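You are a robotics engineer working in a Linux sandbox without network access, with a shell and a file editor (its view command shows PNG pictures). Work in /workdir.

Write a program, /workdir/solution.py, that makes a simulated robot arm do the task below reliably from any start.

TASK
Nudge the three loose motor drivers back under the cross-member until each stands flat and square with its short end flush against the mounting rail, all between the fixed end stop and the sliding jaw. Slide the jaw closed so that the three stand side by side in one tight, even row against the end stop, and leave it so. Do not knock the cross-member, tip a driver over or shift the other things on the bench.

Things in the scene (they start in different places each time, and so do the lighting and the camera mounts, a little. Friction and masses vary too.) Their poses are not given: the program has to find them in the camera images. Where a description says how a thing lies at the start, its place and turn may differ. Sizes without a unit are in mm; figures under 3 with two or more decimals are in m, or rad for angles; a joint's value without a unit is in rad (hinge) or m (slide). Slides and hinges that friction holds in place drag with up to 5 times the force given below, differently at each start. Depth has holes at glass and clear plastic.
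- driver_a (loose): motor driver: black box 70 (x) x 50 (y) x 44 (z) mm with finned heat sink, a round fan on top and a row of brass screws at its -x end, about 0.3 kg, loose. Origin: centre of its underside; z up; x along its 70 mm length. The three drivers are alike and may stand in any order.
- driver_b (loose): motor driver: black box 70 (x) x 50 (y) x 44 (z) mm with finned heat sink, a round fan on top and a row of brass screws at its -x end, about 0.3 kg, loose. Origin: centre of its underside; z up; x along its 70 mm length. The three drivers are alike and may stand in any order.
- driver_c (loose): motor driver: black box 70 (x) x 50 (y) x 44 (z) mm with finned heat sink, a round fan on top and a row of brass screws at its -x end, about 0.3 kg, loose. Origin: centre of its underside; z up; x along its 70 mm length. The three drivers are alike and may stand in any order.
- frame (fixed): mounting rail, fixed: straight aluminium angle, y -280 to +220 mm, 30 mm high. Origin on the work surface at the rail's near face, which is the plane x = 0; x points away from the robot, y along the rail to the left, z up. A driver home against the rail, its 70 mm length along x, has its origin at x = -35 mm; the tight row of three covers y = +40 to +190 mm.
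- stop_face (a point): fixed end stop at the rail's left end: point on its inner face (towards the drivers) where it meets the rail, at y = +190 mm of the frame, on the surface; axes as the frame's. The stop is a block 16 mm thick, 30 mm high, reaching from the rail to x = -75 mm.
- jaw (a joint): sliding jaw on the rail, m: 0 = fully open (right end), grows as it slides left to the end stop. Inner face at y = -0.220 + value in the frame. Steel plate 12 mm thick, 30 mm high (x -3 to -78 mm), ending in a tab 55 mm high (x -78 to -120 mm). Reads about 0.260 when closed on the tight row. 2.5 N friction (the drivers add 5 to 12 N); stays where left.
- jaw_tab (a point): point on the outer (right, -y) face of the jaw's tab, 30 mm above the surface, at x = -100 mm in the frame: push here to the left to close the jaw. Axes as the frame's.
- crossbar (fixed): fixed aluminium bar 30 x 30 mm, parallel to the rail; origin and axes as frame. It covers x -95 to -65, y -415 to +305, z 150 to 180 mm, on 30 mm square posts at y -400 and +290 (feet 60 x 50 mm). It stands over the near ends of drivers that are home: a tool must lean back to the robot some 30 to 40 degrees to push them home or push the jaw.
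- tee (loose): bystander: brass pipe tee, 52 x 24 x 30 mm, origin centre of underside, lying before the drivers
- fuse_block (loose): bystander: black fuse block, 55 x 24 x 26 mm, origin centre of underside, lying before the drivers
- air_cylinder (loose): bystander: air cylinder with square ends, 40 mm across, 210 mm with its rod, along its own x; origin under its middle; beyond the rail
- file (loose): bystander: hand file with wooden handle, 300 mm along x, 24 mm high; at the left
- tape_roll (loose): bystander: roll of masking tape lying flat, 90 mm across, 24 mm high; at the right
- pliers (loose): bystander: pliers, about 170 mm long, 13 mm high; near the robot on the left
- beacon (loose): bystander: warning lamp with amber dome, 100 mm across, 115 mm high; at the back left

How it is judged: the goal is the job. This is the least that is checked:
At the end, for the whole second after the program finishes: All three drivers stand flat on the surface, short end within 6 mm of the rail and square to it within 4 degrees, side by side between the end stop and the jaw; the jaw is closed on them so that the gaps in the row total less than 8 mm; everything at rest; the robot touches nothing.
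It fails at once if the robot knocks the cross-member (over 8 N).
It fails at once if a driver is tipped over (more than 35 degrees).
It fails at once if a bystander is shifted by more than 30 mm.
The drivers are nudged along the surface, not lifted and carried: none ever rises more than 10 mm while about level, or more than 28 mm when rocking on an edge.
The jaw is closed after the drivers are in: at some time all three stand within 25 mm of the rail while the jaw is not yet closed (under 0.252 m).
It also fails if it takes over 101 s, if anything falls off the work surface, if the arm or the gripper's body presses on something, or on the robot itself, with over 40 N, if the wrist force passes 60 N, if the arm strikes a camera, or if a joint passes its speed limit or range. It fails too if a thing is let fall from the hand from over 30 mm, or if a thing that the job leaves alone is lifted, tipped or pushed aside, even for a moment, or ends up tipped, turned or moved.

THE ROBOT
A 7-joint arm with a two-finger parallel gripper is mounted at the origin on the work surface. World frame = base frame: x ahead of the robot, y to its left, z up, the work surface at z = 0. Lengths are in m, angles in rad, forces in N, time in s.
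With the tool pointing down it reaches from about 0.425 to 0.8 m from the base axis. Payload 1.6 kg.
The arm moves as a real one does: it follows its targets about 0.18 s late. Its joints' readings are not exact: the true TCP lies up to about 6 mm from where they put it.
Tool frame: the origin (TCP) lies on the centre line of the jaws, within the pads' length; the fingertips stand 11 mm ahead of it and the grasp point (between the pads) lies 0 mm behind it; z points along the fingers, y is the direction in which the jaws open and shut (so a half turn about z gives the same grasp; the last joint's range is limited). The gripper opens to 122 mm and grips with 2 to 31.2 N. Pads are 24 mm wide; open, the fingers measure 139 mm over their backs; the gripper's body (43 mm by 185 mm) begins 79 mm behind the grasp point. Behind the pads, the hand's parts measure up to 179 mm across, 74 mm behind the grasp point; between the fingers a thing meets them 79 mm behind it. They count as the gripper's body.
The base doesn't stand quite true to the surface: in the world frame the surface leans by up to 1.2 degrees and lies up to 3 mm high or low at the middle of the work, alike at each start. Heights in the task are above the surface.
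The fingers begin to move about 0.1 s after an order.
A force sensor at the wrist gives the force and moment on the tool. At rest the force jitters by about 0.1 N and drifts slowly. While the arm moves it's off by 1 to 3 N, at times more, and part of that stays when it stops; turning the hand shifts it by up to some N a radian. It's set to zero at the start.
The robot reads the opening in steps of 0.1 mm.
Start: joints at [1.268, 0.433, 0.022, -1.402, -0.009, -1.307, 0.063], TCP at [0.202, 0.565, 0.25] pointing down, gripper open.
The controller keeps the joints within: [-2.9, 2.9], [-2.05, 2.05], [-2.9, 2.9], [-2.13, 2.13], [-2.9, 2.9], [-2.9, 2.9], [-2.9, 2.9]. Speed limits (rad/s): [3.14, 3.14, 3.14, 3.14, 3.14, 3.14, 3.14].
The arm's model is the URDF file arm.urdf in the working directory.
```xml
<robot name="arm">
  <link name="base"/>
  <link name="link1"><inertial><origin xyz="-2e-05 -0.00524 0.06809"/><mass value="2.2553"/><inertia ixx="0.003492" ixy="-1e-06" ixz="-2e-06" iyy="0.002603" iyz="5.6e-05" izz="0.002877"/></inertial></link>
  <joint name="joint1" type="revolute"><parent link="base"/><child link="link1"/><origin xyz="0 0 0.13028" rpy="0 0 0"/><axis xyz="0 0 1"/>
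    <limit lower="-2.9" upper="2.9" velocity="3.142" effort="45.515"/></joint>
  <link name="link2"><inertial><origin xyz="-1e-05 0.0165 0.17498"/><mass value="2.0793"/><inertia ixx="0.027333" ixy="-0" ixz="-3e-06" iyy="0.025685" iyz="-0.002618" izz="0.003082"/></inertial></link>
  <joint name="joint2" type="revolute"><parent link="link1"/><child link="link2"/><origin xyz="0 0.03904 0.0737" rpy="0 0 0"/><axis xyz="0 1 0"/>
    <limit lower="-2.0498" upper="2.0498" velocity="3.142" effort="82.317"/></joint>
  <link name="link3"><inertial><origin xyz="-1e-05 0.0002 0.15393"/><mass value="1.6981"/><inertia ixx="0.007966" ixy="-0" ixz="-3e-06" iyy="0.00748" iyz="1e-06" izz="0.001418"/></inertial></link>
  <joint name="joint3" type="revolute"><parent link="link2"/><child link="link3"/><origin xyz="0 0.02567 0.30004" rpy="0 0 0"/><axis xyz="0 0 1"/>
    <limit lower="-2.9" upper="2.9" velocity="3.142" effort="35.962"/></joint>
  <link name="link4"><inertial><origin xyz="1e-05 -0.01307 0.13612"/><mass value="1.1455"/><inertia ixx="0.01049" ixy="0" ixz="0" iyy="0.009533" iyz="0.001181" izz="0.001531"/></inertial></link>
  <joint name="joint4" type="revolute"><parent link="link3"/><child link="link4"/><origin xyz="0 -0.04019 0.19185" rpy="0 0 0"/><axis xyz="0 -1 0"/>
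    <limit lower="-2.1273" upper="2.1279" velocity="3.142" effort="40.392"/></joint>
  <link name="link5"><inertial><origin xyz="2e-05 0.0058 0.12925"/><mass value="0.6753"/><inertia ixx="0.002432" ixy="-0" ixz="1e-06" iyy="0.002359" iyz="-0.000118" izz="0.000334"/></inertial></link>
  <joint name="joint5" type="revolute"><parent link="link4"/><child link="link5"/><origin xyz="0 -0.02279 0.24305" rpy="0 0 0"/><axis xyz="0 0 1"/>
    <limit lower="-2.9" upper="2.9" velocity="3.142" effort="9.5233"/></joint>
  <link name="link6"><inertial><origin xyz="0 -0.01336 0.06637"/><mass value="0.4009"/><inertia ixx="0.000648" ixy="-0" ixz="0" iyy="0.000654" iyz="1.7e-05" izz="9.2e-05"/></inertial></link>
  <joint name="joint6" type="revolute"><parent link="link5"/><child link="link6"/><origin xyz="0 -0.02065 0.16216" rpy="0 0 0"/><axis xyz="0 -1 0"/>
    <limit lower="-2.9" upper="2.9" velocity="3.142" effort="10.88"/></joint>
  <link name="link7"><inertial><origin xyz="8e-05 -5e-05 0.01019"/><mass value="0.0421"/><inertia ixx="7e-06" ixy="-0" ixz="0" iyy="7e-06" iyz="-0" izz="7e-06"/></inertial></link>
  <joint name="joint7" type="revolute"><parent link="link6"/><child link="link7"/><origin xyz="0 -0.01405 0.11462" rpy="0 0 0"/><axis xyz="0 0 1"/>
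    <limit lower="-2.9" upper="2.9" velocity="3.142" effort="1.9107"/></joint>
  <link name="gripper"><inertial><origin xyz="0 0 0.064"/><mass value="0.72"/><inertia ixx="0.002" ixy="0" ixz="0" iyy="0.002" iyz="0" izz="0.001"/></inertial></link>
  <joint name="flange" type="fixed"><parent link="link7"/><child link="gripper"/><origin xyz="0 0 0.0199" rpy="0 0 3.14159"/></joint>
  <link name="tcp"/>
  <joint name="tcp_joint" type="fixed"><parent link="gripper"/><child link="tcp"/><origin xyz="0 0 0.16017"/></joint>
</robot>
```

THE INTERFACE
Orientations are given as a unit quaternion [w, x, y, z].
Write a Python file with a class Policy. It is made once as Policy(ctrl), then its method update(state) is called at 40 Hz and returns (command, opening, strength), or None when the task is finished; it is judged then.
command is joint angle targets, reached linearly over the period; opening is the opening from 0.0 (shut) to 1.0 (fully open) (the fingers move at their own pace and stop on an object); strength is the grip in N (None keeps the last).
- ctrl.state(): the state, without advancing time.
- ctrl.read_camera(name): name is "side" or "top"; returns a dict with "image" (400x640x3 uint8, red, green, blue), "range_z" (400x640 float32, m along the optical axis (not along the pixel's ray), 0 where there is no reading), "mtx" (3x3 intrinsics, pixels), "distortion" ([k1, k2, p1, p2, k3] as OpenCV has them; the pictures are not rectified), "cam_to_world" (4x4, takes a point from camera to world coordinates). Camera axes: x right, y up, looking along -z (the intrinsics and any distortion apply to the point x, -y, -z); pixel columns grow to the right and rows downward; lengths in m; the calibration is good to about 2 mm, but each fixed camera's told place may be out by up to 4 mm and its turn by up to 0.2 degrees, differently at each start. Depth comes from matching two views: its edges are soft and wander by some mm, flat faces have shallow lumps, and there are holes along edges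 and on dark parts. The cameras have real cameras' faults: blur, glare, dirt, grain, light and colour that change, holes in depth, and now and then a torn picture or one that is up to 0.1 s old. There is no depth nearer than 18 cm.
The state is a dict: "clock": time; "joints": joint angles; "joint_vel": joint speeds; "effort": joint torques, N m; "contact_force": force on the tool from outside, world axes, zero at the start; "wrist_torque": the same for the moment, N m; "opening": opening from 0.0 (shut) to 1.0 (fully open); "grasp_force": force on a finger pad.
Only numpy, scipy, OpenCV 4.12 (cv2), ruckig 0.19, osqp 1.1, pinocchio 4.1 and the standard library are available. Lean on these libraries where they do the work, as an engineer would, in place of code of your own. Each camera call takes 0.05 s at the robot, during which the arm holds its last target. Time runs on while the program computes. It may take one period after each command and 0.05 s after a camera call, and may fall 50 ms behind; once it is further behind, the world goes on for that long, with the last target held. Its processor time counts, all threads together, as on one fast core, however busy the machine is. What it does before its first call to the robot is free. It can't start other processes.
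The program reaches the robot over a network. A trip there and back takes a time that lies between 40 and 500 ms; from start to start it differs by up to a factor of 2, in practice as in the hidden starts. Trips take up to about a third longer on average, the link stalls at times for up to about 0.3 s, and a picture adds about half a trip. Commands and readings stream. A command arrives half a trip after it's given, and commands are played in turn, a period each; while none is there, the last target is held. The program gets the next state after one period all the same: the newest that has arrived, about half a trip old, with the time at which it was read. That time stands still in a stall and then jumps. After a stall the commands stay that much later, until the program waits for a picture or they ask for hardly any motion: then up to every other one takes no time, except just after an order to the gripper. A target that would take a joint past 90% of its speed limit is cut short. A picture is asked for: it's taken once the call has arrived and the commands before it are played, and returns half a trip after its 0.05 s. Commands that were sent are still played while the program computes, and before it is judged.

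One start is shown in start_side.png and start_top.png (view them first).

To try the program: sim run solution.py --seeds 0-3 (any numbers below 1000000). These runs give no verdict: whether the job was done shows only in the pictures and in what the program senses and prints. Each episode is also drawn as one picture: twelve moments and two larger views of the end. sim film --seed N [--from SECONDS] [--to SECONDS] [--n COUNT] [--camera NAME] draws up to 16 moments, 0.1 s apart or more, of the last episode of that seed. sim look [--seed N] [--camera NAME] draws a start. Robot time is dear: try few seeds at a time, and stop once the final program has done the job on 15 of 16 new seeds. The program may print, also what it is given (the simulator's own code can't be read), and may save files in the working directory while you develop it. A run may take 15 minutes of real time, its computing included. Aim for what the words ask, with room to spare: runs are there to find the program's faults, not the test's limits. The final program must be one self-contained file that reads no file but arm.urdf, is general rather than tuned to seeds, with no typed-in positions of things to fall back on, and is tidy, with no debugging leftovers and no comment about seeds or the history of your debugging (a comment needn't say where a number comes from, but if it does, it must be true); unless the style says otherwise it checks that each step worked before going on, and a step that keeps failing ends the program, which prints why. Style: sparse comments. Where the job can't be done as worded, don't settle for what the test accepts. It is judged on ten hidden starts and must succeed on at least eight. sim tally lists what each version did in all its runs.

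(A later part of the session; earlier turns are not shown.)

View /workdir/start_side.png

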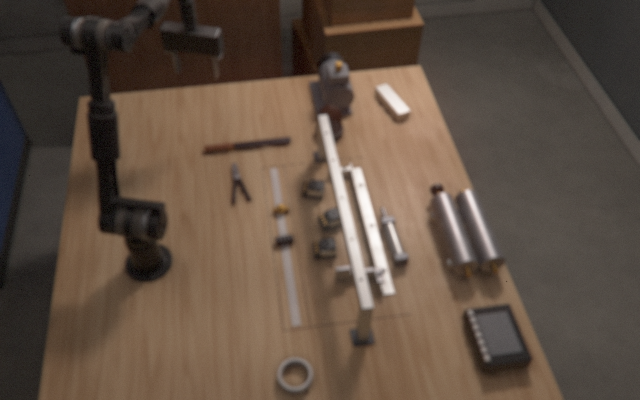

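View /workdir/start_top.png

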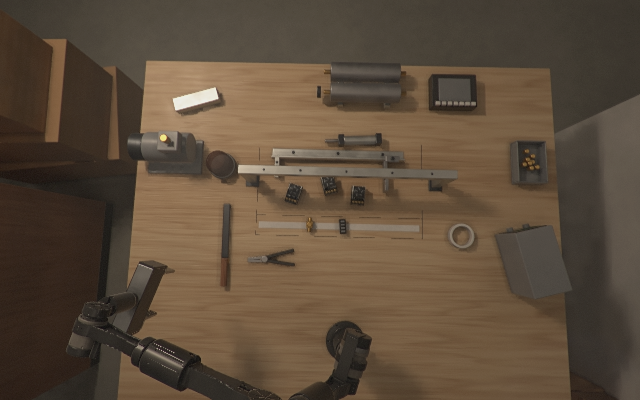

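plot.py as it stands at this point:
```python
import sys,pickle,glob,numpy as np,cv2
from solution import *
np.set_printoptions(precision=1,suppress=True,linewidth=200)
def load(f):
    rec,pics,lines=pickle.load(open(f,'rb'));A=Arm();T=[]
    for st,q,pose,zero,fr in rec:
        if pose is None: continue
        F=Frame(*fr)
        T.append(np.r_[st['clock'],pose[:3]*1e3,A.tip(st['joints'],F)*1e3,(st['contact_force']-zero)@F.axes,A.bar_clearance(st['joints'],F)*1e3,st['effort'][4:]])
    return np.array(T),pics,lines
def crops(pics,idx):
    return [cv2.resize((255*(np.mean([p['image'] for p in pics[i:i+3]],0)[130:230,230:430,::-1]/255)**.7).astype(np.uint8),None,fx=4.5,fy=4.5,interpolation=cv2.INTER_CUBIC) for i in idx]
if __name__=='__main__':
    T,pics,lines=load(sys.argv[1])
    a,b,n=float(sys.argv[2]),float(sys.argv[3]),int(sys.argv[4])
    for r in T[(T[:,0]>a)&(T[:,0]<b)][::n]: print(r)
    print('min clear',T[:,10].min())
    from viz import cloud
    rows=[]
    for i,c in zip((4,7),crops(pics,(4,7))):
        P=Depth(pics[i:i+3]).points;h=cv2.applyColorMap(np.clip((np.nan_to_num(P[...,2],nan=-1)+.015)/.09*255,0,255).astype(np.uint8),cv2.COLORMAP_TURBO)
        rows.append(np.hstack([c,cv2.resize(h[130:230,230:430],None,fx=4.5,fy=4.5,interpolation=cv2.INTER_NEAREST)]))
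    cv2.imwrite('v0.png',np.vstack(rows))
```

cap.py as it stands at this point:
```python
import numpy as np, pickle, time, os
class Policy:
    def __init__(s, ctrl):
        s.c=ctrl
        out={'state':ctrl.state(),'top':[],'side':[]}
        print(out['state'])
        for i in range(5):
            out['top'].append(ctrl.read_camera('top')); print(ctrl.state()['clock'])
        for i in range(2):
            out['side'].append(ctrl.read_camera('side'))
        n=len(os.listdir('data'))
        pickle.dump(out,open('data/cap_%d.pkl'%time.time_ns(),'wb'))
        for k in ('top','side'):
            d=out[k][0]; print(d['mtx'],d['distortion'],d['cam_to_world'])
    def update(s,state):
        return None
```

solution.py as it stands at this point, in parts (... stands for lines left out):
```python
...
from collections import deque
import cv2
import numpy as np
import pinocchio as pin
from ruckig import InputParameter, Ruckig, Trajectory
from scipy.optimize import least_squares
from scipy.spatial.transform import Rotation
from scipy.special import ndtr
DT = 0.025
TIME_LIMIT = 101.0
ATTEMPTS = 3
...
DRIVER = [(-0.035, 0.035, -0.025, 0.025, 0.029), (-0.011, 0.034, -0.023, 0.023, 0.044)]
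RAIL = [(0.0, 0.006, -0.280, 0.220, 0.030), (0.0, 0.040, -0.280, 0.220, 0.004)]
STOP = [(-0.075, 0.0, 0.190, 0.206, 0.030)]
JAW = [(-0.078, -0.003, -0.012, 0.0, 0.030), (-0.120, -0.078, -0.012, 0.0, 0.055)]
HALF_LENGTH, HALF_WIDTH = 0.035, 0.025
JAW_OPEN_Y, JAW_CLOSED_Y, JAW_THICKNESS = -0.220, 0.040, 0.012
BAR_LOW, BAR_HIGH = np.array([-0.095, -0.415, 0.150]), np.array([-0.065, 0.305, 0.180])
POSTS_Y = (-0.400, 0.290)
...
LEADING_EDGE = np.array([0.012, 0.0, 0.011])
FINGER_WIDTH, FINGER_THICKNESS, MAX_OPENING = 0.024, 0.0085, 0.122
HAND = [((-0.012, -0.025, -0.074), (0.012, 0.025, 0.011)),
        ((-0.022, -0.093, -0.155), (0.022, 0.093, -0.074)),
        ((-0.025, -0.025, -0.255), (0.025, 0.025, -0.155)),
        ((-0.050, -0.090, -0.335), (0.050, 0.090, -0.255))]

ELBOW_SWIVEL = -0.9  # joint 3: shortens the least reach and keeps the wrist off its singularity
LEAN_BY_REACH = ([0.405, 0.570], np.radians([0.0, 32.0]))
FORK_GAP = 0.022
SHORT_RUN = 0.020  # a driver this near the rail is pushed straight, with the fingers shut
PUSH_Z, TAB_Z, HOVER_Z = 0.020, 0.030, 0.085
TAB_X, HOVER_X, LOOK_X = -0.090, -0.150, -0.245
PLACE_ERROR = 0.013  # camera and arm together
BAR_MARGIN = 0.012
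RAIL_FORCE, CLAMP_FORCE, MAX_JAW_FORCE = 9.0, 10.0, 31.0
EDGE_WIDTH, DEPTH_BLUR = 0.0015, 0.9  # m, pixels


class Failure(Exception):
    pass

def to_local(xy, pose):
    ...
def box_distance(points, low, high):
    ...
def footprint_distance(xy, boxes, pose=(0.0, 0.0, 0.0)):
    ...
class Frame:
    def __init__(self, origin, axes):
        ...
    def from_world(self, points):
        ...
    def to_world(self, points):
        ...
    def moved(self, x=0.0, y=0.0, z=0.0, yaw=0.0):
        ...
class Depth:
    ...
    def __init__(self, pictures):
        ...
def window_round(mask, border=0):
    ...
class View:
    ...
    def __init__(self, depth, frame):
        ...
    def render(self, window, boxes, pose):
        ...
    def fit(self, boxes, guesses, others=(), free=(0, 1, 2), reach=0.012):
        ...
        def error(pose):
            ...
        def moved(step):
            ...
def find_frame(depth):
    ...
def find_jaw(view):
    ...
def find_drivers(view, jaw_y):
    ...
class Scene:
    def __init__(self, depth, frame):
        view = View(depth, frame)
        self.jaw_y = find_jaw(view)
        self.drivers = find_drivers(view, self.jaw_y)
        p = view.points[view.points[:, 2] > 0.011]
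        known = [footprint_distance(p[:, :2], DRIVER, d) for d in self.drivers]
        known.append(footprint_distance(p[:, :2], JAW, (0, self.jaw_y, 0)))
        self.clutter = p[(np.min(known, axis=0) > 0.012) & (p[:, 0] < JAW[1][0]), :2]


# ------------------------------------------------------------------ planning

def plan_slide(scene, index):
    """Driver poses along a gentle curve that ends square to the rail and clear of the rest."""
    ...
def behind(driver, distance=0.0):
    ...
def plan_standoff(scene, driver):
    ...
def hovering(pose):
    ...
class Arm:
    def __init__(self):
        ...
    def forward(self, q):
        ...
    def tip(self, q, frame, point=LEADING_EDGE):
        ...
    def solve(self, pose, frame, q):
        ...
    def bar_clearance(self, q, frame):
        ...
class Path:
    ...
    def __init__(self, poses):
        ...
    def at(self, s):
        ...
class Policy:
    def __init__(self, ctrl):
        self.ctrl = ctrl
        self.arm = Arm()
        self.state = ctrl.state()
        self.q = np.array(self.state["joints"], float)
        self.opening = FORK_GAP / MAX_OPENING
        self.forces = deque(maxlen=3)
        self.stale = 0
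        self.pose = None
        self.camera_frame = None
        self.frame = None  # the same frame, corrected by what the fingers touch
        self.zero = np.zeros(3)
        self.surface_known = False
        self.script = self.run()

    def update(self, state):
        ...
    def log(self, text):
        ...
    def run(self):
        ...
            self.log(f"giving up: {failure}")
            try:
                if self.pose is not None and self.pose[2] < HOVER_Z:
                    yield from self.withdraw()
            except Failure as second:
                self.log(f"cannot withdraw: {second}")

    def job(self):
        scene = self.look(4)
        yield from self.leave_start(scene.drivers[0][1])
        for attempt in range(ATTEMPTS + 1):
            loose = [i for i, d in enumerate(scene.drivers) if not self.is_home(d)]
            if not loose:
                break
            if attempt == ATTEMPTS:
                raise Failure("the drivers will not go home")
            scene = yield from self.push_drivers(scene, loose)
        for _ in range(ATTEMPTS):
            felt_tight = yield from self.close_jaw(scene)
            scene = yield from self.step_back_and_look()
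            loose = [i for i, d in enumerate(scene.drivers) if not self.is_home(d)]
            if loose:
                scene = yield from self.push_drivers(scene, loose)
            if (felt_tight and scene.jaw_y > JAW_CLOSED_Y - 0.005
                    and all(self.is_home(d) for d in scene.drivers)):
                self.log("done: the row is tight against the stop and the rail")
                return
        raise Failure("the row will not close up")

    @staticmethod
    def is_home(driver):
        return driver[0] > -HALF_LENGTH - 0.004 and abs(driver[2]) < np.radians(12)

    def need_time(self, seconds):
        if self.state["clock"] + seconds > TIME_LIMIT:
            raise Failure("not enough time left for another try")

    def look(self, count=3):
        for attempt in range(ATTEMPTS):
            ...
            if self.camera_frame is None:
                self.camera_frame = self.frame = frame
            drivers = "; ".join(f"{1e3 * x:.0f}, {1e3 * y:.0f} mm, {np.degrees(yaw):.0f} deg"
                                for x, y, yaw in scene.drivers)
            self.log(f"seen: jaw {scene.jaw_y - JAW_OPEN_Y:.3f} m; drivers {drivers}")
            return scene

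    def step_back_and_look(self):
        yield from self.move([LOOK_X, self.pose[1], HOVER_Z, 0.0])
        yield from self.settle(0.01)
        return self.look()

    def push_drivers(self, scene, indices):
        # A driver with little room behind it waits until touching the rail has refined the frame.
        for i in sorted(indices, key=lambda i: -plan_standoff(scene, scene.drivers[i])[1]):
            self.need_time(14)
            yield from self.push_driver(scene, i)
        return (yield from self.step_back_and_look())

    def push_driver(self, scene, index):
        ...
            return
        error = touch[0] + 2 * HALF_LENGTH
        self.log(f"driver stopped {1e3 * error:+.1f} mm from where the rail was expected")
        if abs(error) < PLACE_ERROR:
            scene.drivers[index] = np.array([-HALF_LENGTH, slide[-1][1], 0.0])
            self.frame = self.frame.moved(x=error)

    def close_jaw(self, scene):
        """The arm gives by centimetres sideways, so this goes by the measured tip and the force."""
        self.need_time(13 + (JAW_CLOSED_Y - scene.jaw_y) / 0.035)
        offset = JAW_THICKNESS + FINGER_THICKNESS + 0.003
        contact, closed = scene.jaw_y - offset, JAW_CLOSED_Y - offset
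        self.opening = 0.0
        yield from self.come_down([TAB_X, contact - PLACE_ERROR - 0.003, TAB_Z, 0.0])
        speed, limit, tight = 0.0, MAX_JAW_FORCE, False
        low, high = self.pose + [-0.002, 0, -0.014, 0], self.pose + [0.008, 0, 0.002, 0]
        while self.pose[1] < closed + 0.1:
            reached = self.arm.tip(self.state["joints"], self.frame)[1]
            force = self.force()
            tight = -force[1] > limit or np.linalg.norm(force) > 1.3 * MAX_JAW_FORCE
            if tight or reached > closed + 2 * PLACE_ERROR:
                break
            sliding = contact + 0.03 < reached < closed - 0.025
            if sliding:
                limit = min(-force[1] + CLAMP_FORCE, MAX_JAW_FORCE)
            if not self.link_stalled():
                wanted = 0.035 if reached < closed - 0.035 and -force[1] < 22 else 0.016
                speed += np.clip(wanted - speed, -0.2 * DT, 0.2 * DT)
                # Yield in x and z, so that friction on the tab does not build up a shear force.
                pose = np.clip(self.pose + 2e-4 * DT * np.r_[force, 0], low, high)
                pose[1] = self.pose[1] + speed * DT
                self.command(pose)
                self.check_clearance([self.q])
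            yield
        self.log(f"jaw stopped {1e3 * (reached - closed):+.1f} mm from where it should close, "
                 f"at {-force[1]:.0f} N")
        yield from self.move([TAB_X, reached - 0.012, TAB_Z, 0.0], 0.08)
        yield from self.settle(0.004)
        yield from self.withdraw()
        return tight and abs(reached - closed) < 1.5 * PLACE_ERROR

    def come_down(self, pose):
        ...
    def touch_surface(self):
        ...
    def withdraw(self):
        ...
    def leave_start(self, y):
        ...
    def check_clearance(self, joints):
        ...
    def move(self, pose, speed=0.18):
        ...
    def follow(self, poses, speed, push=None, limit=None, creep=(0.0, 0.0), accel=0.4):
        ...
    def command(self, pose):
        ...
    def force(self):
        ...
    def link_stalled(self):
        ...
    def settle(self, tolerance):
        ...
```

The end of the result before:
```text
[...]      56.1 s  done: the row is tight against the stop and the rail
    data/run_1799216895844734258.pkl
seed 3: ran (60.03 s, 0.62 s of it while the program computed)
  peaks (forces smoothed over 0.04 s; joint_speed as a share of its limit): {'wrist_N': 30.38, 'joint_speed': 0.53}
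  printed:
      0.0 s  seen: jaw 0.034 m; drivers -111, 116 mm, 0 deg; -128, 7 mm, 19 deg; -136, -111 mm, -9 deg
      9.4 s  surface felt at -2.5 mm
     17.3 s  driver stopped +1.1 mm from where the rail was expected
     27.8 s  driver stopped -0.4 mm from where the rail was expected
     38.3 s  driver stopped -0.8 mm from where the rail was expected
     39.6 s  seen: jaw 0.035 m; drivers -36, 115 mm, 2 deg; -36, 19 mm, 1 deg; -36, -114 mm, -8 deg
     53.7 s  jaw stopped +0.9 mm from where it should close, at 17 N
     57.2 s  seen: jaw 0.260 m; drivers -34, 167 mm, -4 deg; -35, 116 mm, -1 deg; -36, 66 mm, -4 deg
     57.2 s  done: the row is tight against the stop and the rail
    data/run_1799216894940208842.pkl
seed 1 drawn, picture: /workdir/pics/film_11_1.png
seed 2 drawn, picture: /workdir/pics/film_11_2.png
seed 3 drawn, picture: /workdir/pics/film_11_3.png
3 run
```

```bash
cd /workdir; python3 plot.py data/run_1799216895844734258.pkl 37 56 10; python3 - <<'E'
from plot import *
rows=[]
for f in ['1799216898645045821','1799216895844734258','1799216894940208842']:
    T,pics,l=load('data/run_%s.pkl'%f);rows.append(np.hstack(crops(pics,(4,7))))
    n=np.linalg.norm(T[:,7:10],axis=1);print(T[:,10].min(),'peak drivers',n[(T[:,0]>6)&(T[:,0]<37)].max(),'jaw',n[T[:,0]>42].max(), 'min z',T[(T[:,0]>11),6].min())
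cv2.imwrite('v0.png',np.vstack(rows))
E
```

View /workdir/v0.png

```text
[  37.  -245.  -118.    85.  -220.8 -116.8   86.2    1.1    0.9    0.1  131.5   -0.6   -0.1    0. ]
[  38.5 -242.9 -121.1   85.  -245.  -117.9   85.     0.5   -0.4   -0.   149.6   -0.6    0.4    0.1]
[  38.8 -228.1 -142.7   85.  -244.8 -118.1   85.1    0.2   -0.2   -0.1  149.4    0.3    0.4   -0.1]
[  39.  -203.1 -179.3   85.  -237.4 -127.8   85.9   -0.1   -0.3    0.4  145.6    0.2    0.5   -0.1]
[  39.3 -177.7 -216.4   85.  -218.9 -155.5   85.7   -0.1    0.2   -1.1  135.3    0.4    0.4   -0.1]
[  39.5 -156.5 -247.4   85.  -195.2 -192.4   85.3    0.2    1.2   -0.5  116.6    0.6   -0.2   -0.1]
[  39.8 -150.  -256.9   85.  -170.1 -232.5   85.     0.1   -0.3    1.4   96.9    0.8   -0.4   -0.1]
[  40.  -150.  -256.9   85.  -157.7 -255.4   85.4   -0.1   -0.4   -0.1   87.1    0.8   -0.5   -0.1]
[  40.3 -144.8 -256.9   80.3 -149.2 -253.5   84.9    0.4    0.2   -1.2   80.3    0.8   -0.5   -0.1]
[  40.5 -131.9 -256.9   68.4 -148.5 -255.8   83.8    0.1    0.4   -0.2   80.4    0.9   -0.5   -0.1]
[  40.8 -119.  -256.9   56.6 -139.7 -257.8   74.8    0.5    0.7   -0.    77.7    0.9   -0.5   -0.1]
[  41.  -106.1 -256.9   44.8 -127.  -257.9   63.2   -0.    -0.1   -0.6   69.     0.9   -0.5   -0.1]
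[  41.3  -97.3 -256.9   36.7 -114.3 -256.8   52.1    0.    -0.2   -0.1   59.5    0.8   -0.5   -0.1]
[  41.5  -92.6 -256.9   32.4 -101.1 -256.    40.1    1.    -0.8   -0.1   53.3    0.9   -0.5   -0. ]
[  41.8  -90.  -256.9   30.   -94.9 -256.1   34.5    0.2    0.1   -0.8   51.     0.9   -0.5    0.1]
[  42.   -90.  -256.5   30.   -90.9 -256.2   30.8    0.1   -0.1   -0.4   48.2    0.8   -0.5    0.1]
[  42.3  -90.  -249.    30.   -90.1 -256.9   30.1    0.    -0.2    0.    47.3    0.9   -0.5    0.1]
[  42.5  -90.  -240.3   30.   -88.  -252.8   29.9    0.5   -0.4    0.3   47.4    0.8    0.1    0.1]
[  42.8  -90.  -231.5   30.   -90.6 -245.4   26.4   -0.1   -0.3   -0.3   51.     0.9    0.1    0.1]
[  43.   -89.9 -222.8   29.9  -92.6 -242.7   29.1    0.6   -0.7    0.1   50.8    0.9   -0.     0. ]
[  43.3  -89.8 -214.    29.7  -93.4 -242.9   29.7    5.3  -11.4   -8.8   50.7    0.3   -2.6    0.1]
[  43.5  -89.5 -205.3   29.3  -93.3 -235.5   29.7    4.8  -11.3   -7.9   50.6    0.3   -2.5    0.1]
[  43.8  -89.3 -196.5   28.9  -93.2 -225.9   29.7    4.8  -10.8   -7.7   50.5    0.4   -2.5    0.1]
[  44.   -89.2 -192.1   28.7  -93.2 -217.9   29.7    3.8  -11.3   -6.8   50.4    0.4   -2.4    0. ]
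[  44.3  -89.  -183.4   28.4  -93.1 -212.9   29.7    3.7  -11.    -6.3   50.4    0.5   -2.4    0. ]
[  44.5  -88.8 -174.6   28.   -93.1 -206.7   29.8    3.3  -11.3   -6.3   50.3    0.4   -2.5    0. ]
[  44.8  -88.6 -165.9   27.7  -93.  -198.6   29.8    3.3  -11.    -5.6   50.2    0.5   -2.5    0.1]
[  45.   -88.5 -157.1   27.5  -92.9 -190.4   29.8    2.7  -11.3   -5.    50.1    0.6   -2.5    0. ]
[  45.3  -88.4 -148.4   27.2  -92.8 -182.1   29.8    2.2  -10.9   -4.5   50.     0.6   -2.4    0.1]
[  45.5  -88.3 -139.6   27.   -92.8 -175.8   29.8    1.8  -11.4   -4.6   50.     0.6   -2.5    0. ]
[  45.8  -88.2 -131.8   26.8  -92.7 -167.3   29.9    1.8  -12.4   -4.5   49.9    0.6   -2.7    0. ]
[  46.   -88.  -123.    26.6  -92.7 -159.2   29.9    2.1  -12.8   -4.2   49.7    0.6   -2.8    0.1]
[  46.3  -87.9 -114.3   26.4  -92.6 -150.9   29.9    2.   -12.8   -4.    49.6    0.7   -2.7    0.1]
[  46.5  -87.9 -105.5   26.2  -92.5 -142.6   29.9    1.3  -12.8   -3.5   49.5    0.7   -2.8    0.1]
[  46.8  -87.8  -96.8   26.   -92.4 -134.2   29.9    0.8  -13.1   -2.5   49.5    0.8   -2.7    0. ]
[  47.   -87.8  -88.    25.9  -92.3 -126.4   30.     1.1  -12.4   -2.1   49.4    0.8   -2.7    0.1]
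[  47.3  -87.7  -79.3   25.8  -92.3 -117.8   30.     0.5  -12.6   -2.1   49.3    0.8   -2.8    0. ]
[  47.6  -87.7  -70.5   25.7  -92.2 -108.8   30.     0.2  -12.7   -1.5   49.2    0.9   -2.7    0.1]
[  47.8  -87.7  -61.8   25.6  -92.1 -100.8   30.     0.2  -12.7   -1.8   49.1    0.9   -2.7    0.1]
[ 48.  -87.7 -53.   25.5 -92.1 -92.9  30.1   1.2 -13.4  -3.1  49.    0.9  -2.9   0.1]
[ 48.3 -87.6 -44.3  25.3 -92.  -86.2  30.1   1.5 -13.4  -3.8  49.    0.9  -3.    0.1]
[ 48.5 -87.5 -35.5  25.2 -92.  -79.1  30.2   1.4 -13.7  -3.5  48.8   0.9  -3.    0.1]
[ 48.8 -87.5 -26.8  25.  -91.9 -69.8  30.2   1.2 -13.9  -3.6  48.7   1.   -3.    0. ]
[ 49.  -87.5 -18.   24.8 -91.8 -62.2  30.2   0.2 -13.8  -2.5  48.6   1.1  -3.    0.1]
[ 49.3 -87.4  -9.3  24.7 -91.7 -53.8  30.2   0.1 -13.9  -2.2  48.5   1.2  -3.    0.1]
[ 49.5 -87.5  -0.5  24.6 -91.6 -45.1  30.2  -0.1 -14.   -1.2  48.5   1.2  -3.    0.1]
[ 49.8 -87.5   8.2  24.6 -91.6 -36.7  30.2  -1.  -13.8  -1.1  48.5   1.3  -3.    0.1]
[ 50.  -87.5  17.   24.5 -91.5 -28.6  30.3  -1.  -15.2  -1.4  48.4   1.4  -3.1   0. ]
[ 50.3 -87.6  25.7  24.5 -91.4 -20.7  30.3  -1.5 -14.8  -0.2  48.2   1.4  -3.1   0.1]
[ 50.5 -87.7  31.4  24.5 -91.4 -12.4  30.3  -2.2 -14.9  -0.2  48.1   1.2  -3.1   0.1]
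[ 50.8 -87.8  35.4  24.5 -91.3  -4.3  30.3  -2.6 -14.6   0.5  48.    0.7  -3.1   0.1]
[ 51.  -87.9  39.4  24.5 -91.2   0.2  30.3  -2.3 -15.    0.3  48.    0.6  -3.1   0.1]
[ 51.3 -88.   43.4  24.5 -91.2   4.3  30.3  -2.5 -14.9   0.3  47.9   0.6  -3.1   0.1]
[ 51.5 -88.2  47.4  24.5 -91.2   8.2  30.3  -2.2 -15.1   0.1  47.9   0.6  -3.1   0. ]
[ 51.8 -88.3  51.4  24.5 -91.2  12.   30.3  -1.7 -14.5  -0.1  48.    0.6  -3.1   0.1]
[ 52.  -88.3  55.4  24.4 -91.3  12.   30.5   2.  -18.5  -4.8  47.7   0.6  -3.9   0.1]
[ 52.3 -88.1  59.4  24.1 -91.4  11.7  30.7   5.2 -21.4  -9.6  47.3   0.5  -4.6   0.1]
[ 52.5 -87.8  63.4  23.5 -91.5  11.5  30.9   8.5 -24.9 -14.2  46.9   0.5  -5.3   0.1]
[ 52.8 -87.9  57.6  24.  -91.6  11.3  31.1  11.5 -28.6 -19.   46.4   0.6  -5.9   0. ]
[ 53.  -88.6  37.7  26.1 -91.6  11.2  31.2  13.3 -30.6 -22.   46.1   0.6  -6.5   0. ]
[ 53.3 -89.3  17.8  28.1 -91.4  11.7  30.7   5.7 -20.  -10.5  47.5   1.2  -5.9  -0.1]
[ 53.6 -90.    0.4  29.9 -91.   12.8  30.1  -0.8  -7.5  -1.9  48.7   0.5  -2.4  -0.1]
[ 53.8 -90.   -0.5  30.  -90.7  13.9  29.8   0.1   0.9  -0.2  50.1  -0.   -0.2  -0.1]
[ 54.1 -90.6  -0.5  30.5 -91.2   1.   29.7  -0.   -0.7   0.   50.3   0.   -0.4  -0. ]
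[  54.3 -104.4   -0.5   43.2  -90.3   -1.2   30.    -0.    -0.3   -0.3   49.5   -0.1   -0.3   -0.1]
[  54.5 -126.5   -0.5   63.4  -95.     1.8   34.    -0.3    0.1    0.2   50.1   -0.1    0.3    0.1]
[  54.8 -146.3   -0.5   81.6 -114.6    1.5   50.2    0.5    0.1   -0.9   53.8   -0.2    0.5    0.1]
[  55.  -153.8   -0.5   85.  -134.4    1.2   68.4    0.4   -0.1   -0.8   64.5   -0.3   -0.     0.1]
[  55.3 -180.    -0.5   85.  -150.4    0.4   83.4   -0.2    0.3    0.4   75.4   -0.3    0.     0.1]
[  55.5 -222.3   -0.5   85.  -162.8    1.2   84.8    2.     0.4   -0.    84.6   -0.5    0.     0.1]
[  55.8 -244.1   -0.5   85.  -199.1    1.9   84.9    0.5    0.3    0.1  110.4   -0.5   -0.1    0.1]
min clear 37.39657334739601
35.542060601667394 peak drivers 17.07818633105096 jaw 33.476710939425544 min z 18.46054618689332
37.39657334739601 peak drivers 20.8229480877561 jaw 39.97872696421056 min z 18.80311031821559
35.713895092181474 peak drivers 24.224278403625792 jaw 31.426713221406956 min z 18.76673015626649
```

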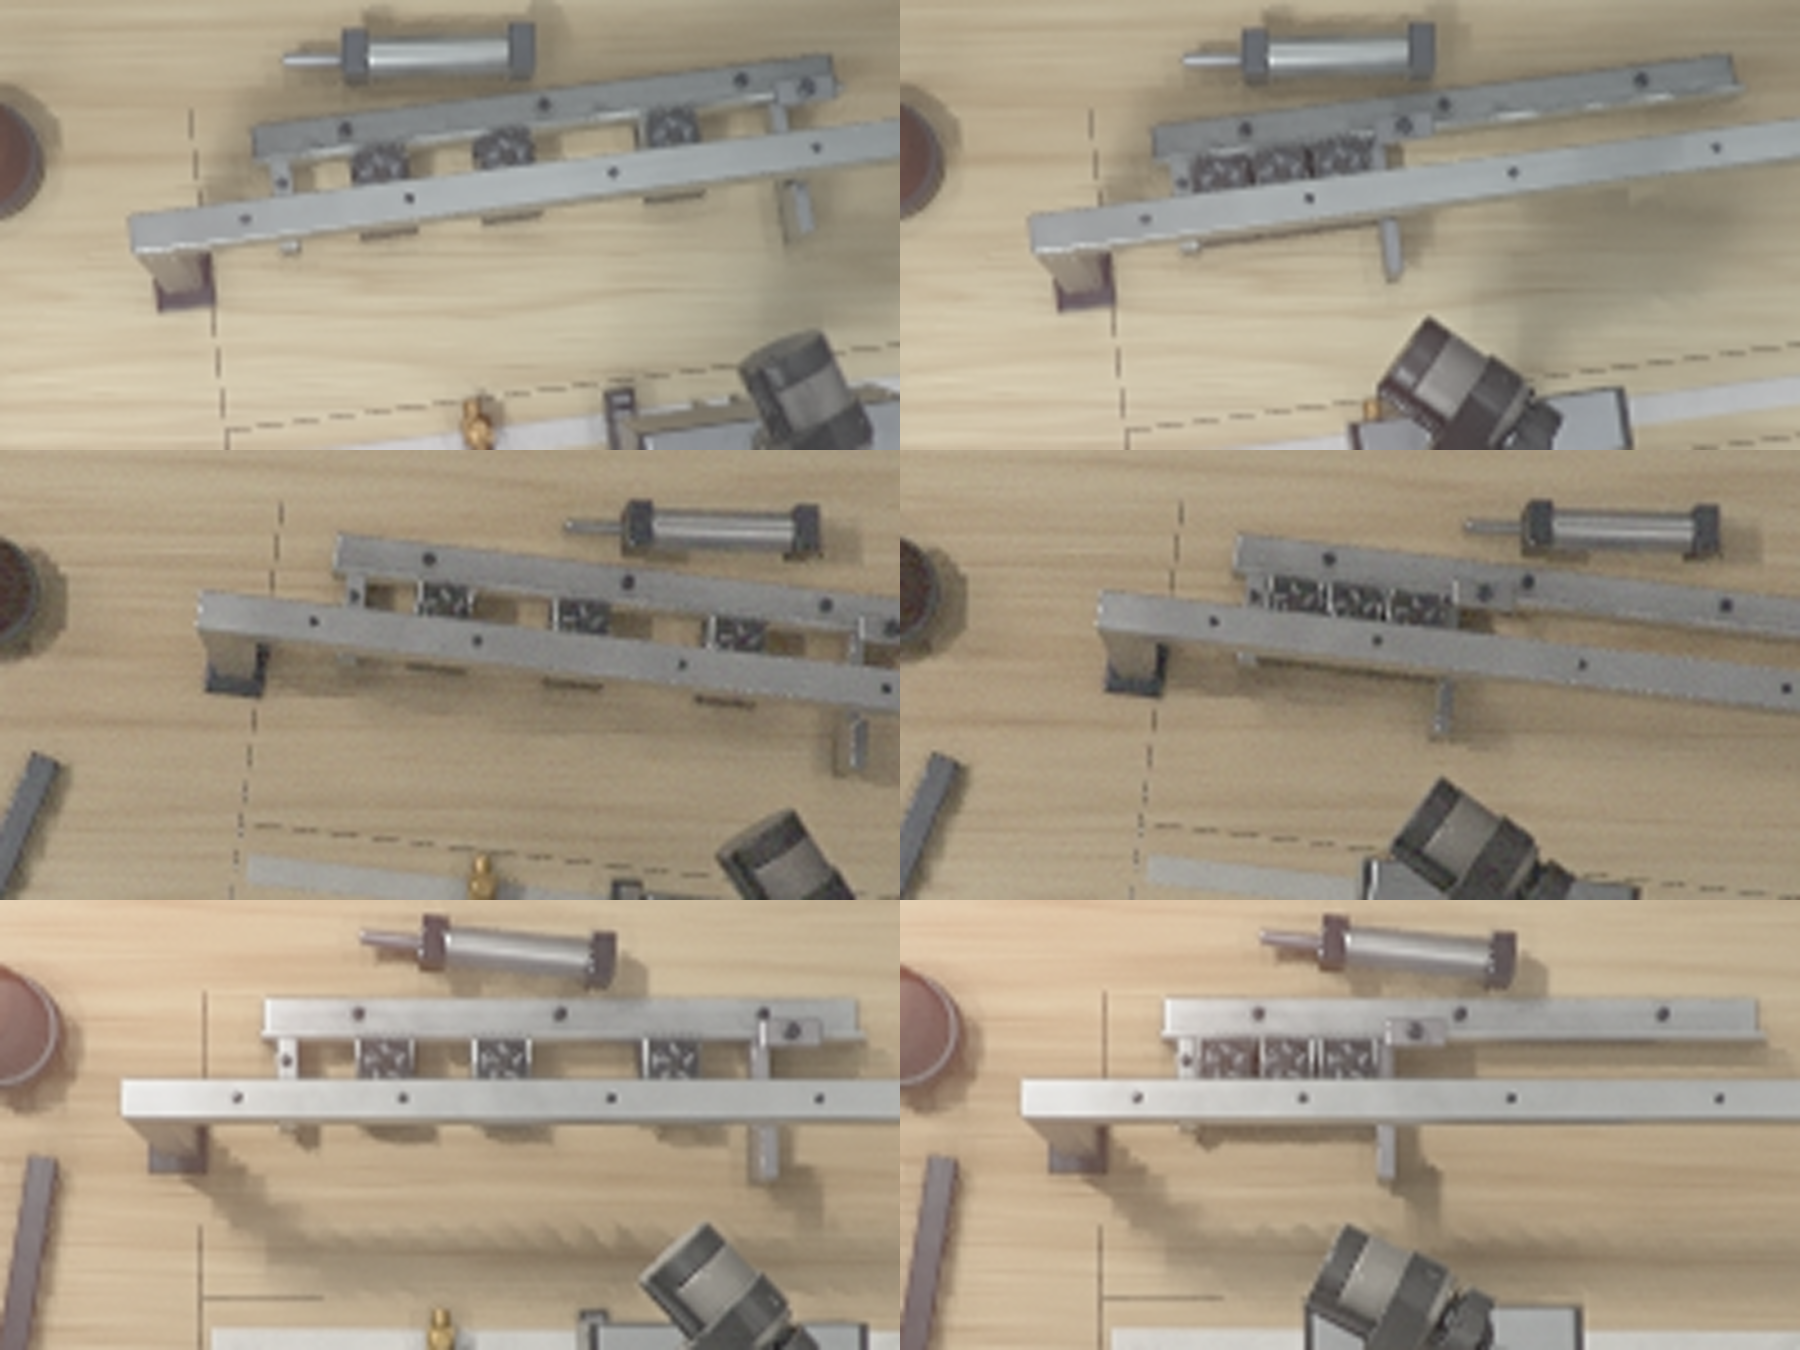

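```bash
cd /workdir; python3 - <<'E'
s=open('solution.py').read()
def rep(a,b):
    global s
    assert s.count(a)==1,a
    s=s.replace(a,b)
rep("FORK_GAP = 0.022","FORK_GAP = 0.018")
rep("RAIL_FORCE, CLAMP_FORCE, MAX_JAW_FORCE = 9.0, 10.0, 31.0","RAIL_FORCE, RESEAT_FORCE = 9.0, 16.0\nCLAMP_FORCE, MAX_JAW_FORCE = 8.0, 31.0  # over the sliding drag, and in all")
a=s.index('    def job');b=s.index('    def need_time')
s=s[:a]+'''    def job(self):
        scene = self.look(4)
        yield from self.leave_start(scene.drivers[0][1])
        scene = yield from self.push_home(scene, [0, 1, 2], RAIL_FORCE)
        for _ in range(ATTEMPTS):
            felt_tight = yield from self.close_jaw(scene)
            scene = yield from self.step_back_and_look()
            closed = felt_tight and scene.jaw_y > JAW_CLOSED_Y - 0.006
            scene = yield from self.push_home(scene, scene.astray(0.004), RESEAT_FORCE)
            if closed and scene.jaw_y > JAW_CLOSED_Y - 0.006:
                self.log("done: the row is tight against the stop and the rail")
                return
        raise Failure("the jaw will not close on the row")

'''+s[b:]
rep('''        self.clutter = p[(np.min(known, axis=0) > 0.012) & (p[:, 0] < JAW[1][0]), :2]
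''','''        self.clutter = p[(np.min(known, axis=0) > 0.012) & (p[:, 0] < JAW[1][0]), :2]

    def astray(self, slack):
        # The cross-member hides most of a driver that is home, so its yaw is only rough.
        return [i for i, (x, _, yaw) in enumerate(self.drivers)
                if x < -HALF_LENGTH - slack or abs(yaw) > np.radians(15)]
''')
a=s.index('    def push_drivers');b=s.index('    def close_jaw')
s=s[:a]+'''    def push_home(self, scene, loose, force):
        """Push until each driver has been felt and seen at the rail; returns the new scene."""
        for _ in range(ATTEMPTS):
            if not loose:
                break
            missed = []
            # A driver with little room behind it waits until touching the rail has refined the frame.
            for i in sorted(loose, key=lambda i: -plan_standoff(scene, scene.drivers[i])[1]):
                if not (yield from self.push_driver(scene, i, force)):
                    missed.append(i)
            yield from self.step_back()
            try:
                scene = self.look()
            except Failure as failure:
                if missed:
                    raise
                self.log(f"{failure}; going by touch")
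            loose = sorted({*missed, *scene.astray(0.008)})
        if loose:
            raise Failure("the drivers will not go home")
        return scene

    def push_driver(self, scene, index, force):
        self.need_time(15)
        slide = plan_slide(scene, index)
        standoff, room = plan_standoff(scene, slide[0])
        if room < 0.003:
            raise Failure("no room for the fingers behind a driver")
        self.opening = FORK_GAP / MAX_OPENING if slide[-1][0] - slide[0][0] >= SHORT_RUN else 0.0
        yield from self.come_down(behind(slide[0], standoff))
        slack = 0.003 if self.rail_known else PLACE_ERROR
        overrun = slack + 0.008
        path = [behind(d) for d in slide] + [behind(slide[-1], -overrun)]
        touch = yield from self.follow(path, 0.028, push=[1, 0, 0], limit=force,
                                       creep=(overrun + slack + 0.004, 0.008))
        yield from self.withdraw()
        if touch is None:
            self.log("driver pushed, but the rail was not felt")
            return False
        error = touch[0] + 2 * HALF_LENGTH
        self.log(f"driver stopped {1e3 * error:+.1f} mm from where the rail was expected")
        if abs(error) > slack:
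            return False
        scene.drivers[index] = np.array([-HALF_LENGTH, slide[-1][1], 0.0])
        self.frame = self.frame.moved(x=error)
        self.rail_known = True
        return True

'''+s[b:]
rep('''            scene = yield from self.step_back_and_look()
            closed =''','''            yield from self.step_back()
            scene = self.look()
            closed =''')
rep('''    def step_back_and_look(self):''','''    def step_back(self):''')
rep('''        return self.look()

''','''
''')
rep("self.surface_known = False","self.surface_known = self.rail_known = False")
rep('''        contact, closed = scene.jaw_y - offset, JAW_CLOSED_Y - offset
''','''        contact = scene.jaw_y - offset
        closed = JAW_CLOSED_Y - offset - 0.004  # the hand rolls under load, and its tip trails
''')
rep("contact - PLACE_ERROR - 0.003","contact - PLACE_ERROR - 0.006")
rep("else 0.016","else 0.014")
rep("reached - 0.012","reached - 0.014")
rep("        speed, limit, tight = 0.0, MAX_JAW_FORCE, False","        speed, limit = 0.0, MAX_JAW_FORCE")
rep('''            sliding = contact + 0.03 < reached < closed - 0.025
            if sliding:''','''            if contact + 0.03 < reached < closed - 0.022:''')
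open('solution.py','w').write(s)
E
cat > cap.py <<'E'
import pickle, time
class Policy:
    def __init__(s, ctrl):
        n='data/cap_%d.pkl'%time.time_ns();print(n)
        pickle.dump({'top':[ctrl.read_camera('top') for i in range(4)]},open(n,'wb'))
    def update(s,state): return None
E
sim run cap.py --seeds 10-33 | grep -E "seed|data" | paste - - | cut -c1-80
cat > off.py <<'E'
import pickle,glob,numpy as np
from solution import *
np.set_printoptions(precision=3,suppress=True,linewidth=200)
A=Arm();ims=[]
for f in sorted(glob.glob('data/cap*')):
    o=pickle.load(open(f,'rb'));d=Depth(o['top'][:4])
    try:
        fr=find_frame(d);sc=Scene(d,fr);v=View(d,fr)
        out=[];q=A.solve(np.array([LOOK_X+.03,sc.drivers[0][1],.125,0]),fr,np.array([0.9, 0.7, 0, -2.0, 1.0, -0.6, -0.8]));cl=1;q4=0
        D=[(np.array(x)*[1e3,1e3,57.3]).round().astype(int).tolist() for x in sc.drivers]
        for i in range(3):
            sl=plan_slide(sc,i);so,room=plan_standoff(sc,sl[0]);st=behind(sl[0],so)
            for p in [hovering(st),st]+[behind(x) for x in sl]+[behind(sl[-1],-.02),np.array([LOOK_X,sl[-1][1],HOVER_Z,0])]:
                q=A.solve(p,fr,q);cl=min(cl,A.bar_clearance(q,fr));q4=min(q4,q[3])
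            out.append((int(room*1e3),int(sl[-1][1]*1e3),int(1e3/(abs(np.diff(sl[:,2])).max()/(sl[1,0]-sl[0,0])))))
        for y in np.linspace(-.27,.12,14):
            for x,z in((TAB_X,TAB_Z),(TAB_X,TAB_Z-.014),(HOVER_X,HOVER_Z),(LOOK_X,HOVER_Z)):
                q=A.solve(np.array([x,y,z,0]),fr,q);cl=min(cl,A.bar_clearance(q,fr));q4=min(q4,q[3])
        holes=max(np.isnan(v.cloud[...,2])[footprint_distance(v.ground+v.slope*.04,DRIVER,x)<0].mean() for x in sc.drivers)
        print(f[-10:-4],fr.origin[:2],round(sc.jaw_y+.22,3),D,out,round(cl,3),round(q4,2),round(holes,2))
    except Failure as e: print(f,e)
E
OMP_NUM_THREADS=1 python3 off.py
```

```text
seed 10: ran (2.49 s)	    data/cap_1799216991605906300.pkl
seed 11: ran (2.93 s)	    data/cap_1799216991770930061.pkl
seed 12: ran (2.77 s)	    data/cap_1799216991396022933.pkl
seed 13: ran (2.38 s)	    data/cap_1799216991695984095.pkl
seed 14: ran (2.43 s)	    data/cap_1799217001873174259.pkl
seed 15: ran (2.9 s)	    data/cap_1799217002612262775.pkl
seed 16: ran (2.93 s)	    data/cap_1799217003566552418.pkl
seed 17: ran (2.9 s)	    data/cap_1799217003639393043.pkl
seed 18: ran (2.44 s)	    data/cap_1799217012745505200.pkl
seed 19: ran (2.59 s)	    data/cap_1799217014210466433.pkl
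seed 20: ran (2.46 s)	    data/cap_1799217014781798649.pkl
seed 21: ran (2.81 s)	    data/cap_1799217016105057070.pkl
seed 22: ran (2.83 s)	    data/cap_1799217023786666173.pkl
seed 23: ran (2.6 s)	    data/cap_1799217025689129309.pkl
seed 24: ran (2.49 s)	    data/cap_1799217025169727980.pkl
seed 25: ran (2.78 s)	    data/cap_1799217027445746604.pkl
seed 26: ran (3.03 s)	    data/cap_1799217034933462518.pkl
seed 27: ran (2.73 s)	    data/cap_1799217035141534036.pkl
seed 28: ran (2.8 s)	    data/cap_1799217036183787343.pkl
seed 29: ran (2.51 s)	    data/cap_1799217039621073949.pkl
seed 30: ran (3.03 s)	    data/cap_1799217045563539924.pkl
seed 31: ran (2.5 s)	    data/cap_1799217047340846758.pkl
seed 32: ran (2.5 s)	    data/cap_1799217047497396809.pkl
seed 33: ran (2.71 s)	    data/cap_1799217050567234356.pkl
064806 [ 0.672 -0.007] 0.005 [[-122, 114, 1], [-135, 13, -3], [-144, -123, -10]] [(14, 114, 739), (14, 9, 742), (14, -129, 310)] 0.021 -2.05 0.0
372786 [ 0.662 -0.08 ] 0.002 [[-136, 132, -14], [-126, 10, 3], [-97, -112, -15]] [(14, 122, 255), (14, 9, 395), (14, -117, 148)] 0.021 -2.05 0.02
065504 [0.649 0.003] 0.034 [[-111, 116, 0], [-128, 7, 19], [-136, -111, -9]] [(14, 115, 84041), (14, 19, 198), (14, -117, 533)] 0.021 -2.05 0.03
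961276 [ 0.668 -0.047] -0.001 [[-123, 137, -18], [-105, -14, -9], [-102, -119, -5]] [(14, 124, 196), (14, -16, 182), (14, -122, 353)] 0.021 -2.05 0.0
511634 [ 0.696 -0.034] 0.033 [[-103, 130, -3], [-127, 14, -5], [-96, -104, 5]] [(14, 129, 321), (14, 11, 890), (14, -100, 253)] 0.021 -2.04 0.02
411143 [0.675 0.044] 0.0 [[-148, 141, -14], [-127, 17, 12], [-130, -120, -19]] [(14, 132, 225), (14, 23, 234), (14, -131, 200)] 0.021 -2.05 0.0
022933 [0.669 0.099] 0.017 [[-101, 133, 0], [-146, -6, 0], [-126, -110, -14]] [(14, 133, 2008), (14, -6, 12096), (14, -118, 278)] 0.021 -2.05 0.0
906300 [ 0.663 -0.012] 0.021 [[-130, 136, -4], [-118, 7, 17], [-142, -116, 18]] [(14, 133, 762), (14, 16, 177), (14, -104, 199)] 0.021 -2.05 0.0
984095 [0.675 0.067] 0.025 [[-100, 142, 13], [-146, 0, 2], [-121, -131, 2]] [(14, 144, 92), (14, 0, 813), (14, -131, 621)] 0.021 -2.05 0.0
930061 [ 0.662 -0.037] 0.005 [[-99, 131, 1], [-114, -3, 11], [-112, -119, 0]] [(14, 131, 653), (14, 2, 309), (14, -118, 6656)] 0.021 -2.05 0.01
174259 [ 0.685 -0.034] 0.03 [[-123, 132, -19], [-114, 13, -1], [-140, -110, -9]] [(14, 120, 204), (14, 12, 1195), (14, -116, 494)] 0.021 -2.04 0.0
262775 [0.686 0.055] 0.019 [[-125, 143, 14], [-119, 19, 14], [-129, -126, 19]] [(14, 145, 102), (14, 28, 232), (14, -113, 202)] 0.021 -2.05 0.0
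552418 [ 0.678 -0.007] 0.003 [[-148, 138, 12], [-142, 10, 19], [-114, -127, -9]] [(14, 143, 219), (14, 22, 192), (14, -133, 260)] 0.021 -2.05 0.0
393043 [ 0.657 -0.085] 0.025 [[-112, 116, 2], [-148, 22, -18], [-120, -114, -12]] [(14, 115, 573), (14, 10, 194), (14, -119, 224)] 0.021 -2.05 0.01
505200 [0.688 0.04 ] -0.001 [[-126, 115, 13], [-101, 15, -21], [-109, -115, 4]] [(14, 120, 181), (14, 5, 111), (14, -112, 406)] 0.021 -2.05 0.01
466433 [ 0.661 -0.006] -0.001 [[-134, 139, -1], [-127, 8, 7], [-127, -122, 18]] [(14, 138, 996), (14, 11, 273), (14, -110, 228)] 0.021 -2.05 0.0
798649 [ 0.656 -0.021] 0.039 [[-111, 128, -6], [-133, -7, 12], [-104, -131, -16]] [(14, 124, 612), (14, 0, 219), (14, -137, 126)] 0.021 -2.05 0.01
057070 [0.691 0.058] 0.021 [[-95, 128, 5], [-97, -9, 3], [-140, -132, -7]] [(14, 131, 249), (14, -8, 277), (14, -135, 312)] 0.021 -2.05 0.02
666173 [ 0.661 -0.093] 0.005 [[-151, 129, -18], [-125, -1, 11], [-128, -132, 18]] [(14, 120, 140), (14, 5, 305), (14, -120, 224)] 0.021 -2.05 0.0
727980 [0.672 0.02 ] 0.009 [[-110, 137, -1], [-100, -8, -1], [-151, -124, -14]] [(14, 137, 688), (14, -8, 658), (14, -132, 253)] 0.021 -2.05 0.01
129309 [0.664 0.009] 0.007 [[-111, 129, -4], [-148, 6, -4], [-124, -110, 12]] [(14, 125, 444), (14, 2, 1004), (14, -103, 243)] 0.021 -2.05 0.0
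746604 [ 0.637 -0.092] 0.021 [[-144, 121, 16], [-131, 17, 1], [-116, -106, -5]] [(14, 129, 175), (14, 16, 2027), (14, -109, 620)] 0.021 -2.05 0.0
462518 [ 0.698 -0.01 ] 0.007 [[-118, 120, -8], [-98, 7, -8], [-120, -109, 14]] [(14, 116, 243), (14, 3, 231), (14, -100, 235)] 0.021 -2.05 0.01
534036 [ 0.656 -0.029] 0.023 [[-135, 142, -10], [-102, 18, -6], [-111, -126, -1]] [(14, 135, 370), (14, 15, 390), (14, -125, 980)] 0.021 -2.05 0.0
787343 [0.672 0.042] 0.001 [[-119, 138, 12], [-105, -7, -6], [-141, -115, -21]] [(14, 143, 239), (14, -10, 488), (14, -126, 148)] 0.021 -2.05 0.0
073949 [ 0.682 -0.037] 0.008 [[-150, 122, 5], [-98, 16, -13], [-106, -120, 18]] [(14, 125, 664), (14, 10, 211), (14, -111, 175)] 0.021 -2.05 0.02
539924 [ 0.659 -0.032] 0.039 [[-130, 133, 4], [-100, 4, 12], [-117, -110, 15]] [(14, 136, 847), (14, 10, 202), (14, -100, 241)] 0.021 -2.05 0.03
846758 [ 0.686 -0.08 ] 0.01 [[-95, 123, 15], [-111, -4, -17], [-136, -124, 10]] [(14, 128, 148), (14, -12, 181), (14, -117, 293)] 0.021 -2.05 0.01
396809 [0.674 0.038] 0.022 [[-103, 128, 1], [-115, 18, 3], [-129, -127, -15]] [(14, 128, 705), (14, 20, 414), (14, -136, 248)] 0.021 -2.05 0.02
234356 [0.694 0.006] -0.0 [[-140, 126, -18], [-145, -3, 11], [-104, -134, -2]] [(14, 113, 205), (14, 3, 271), (14, -134, 517)] 0.021 -2.05 0.0
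```

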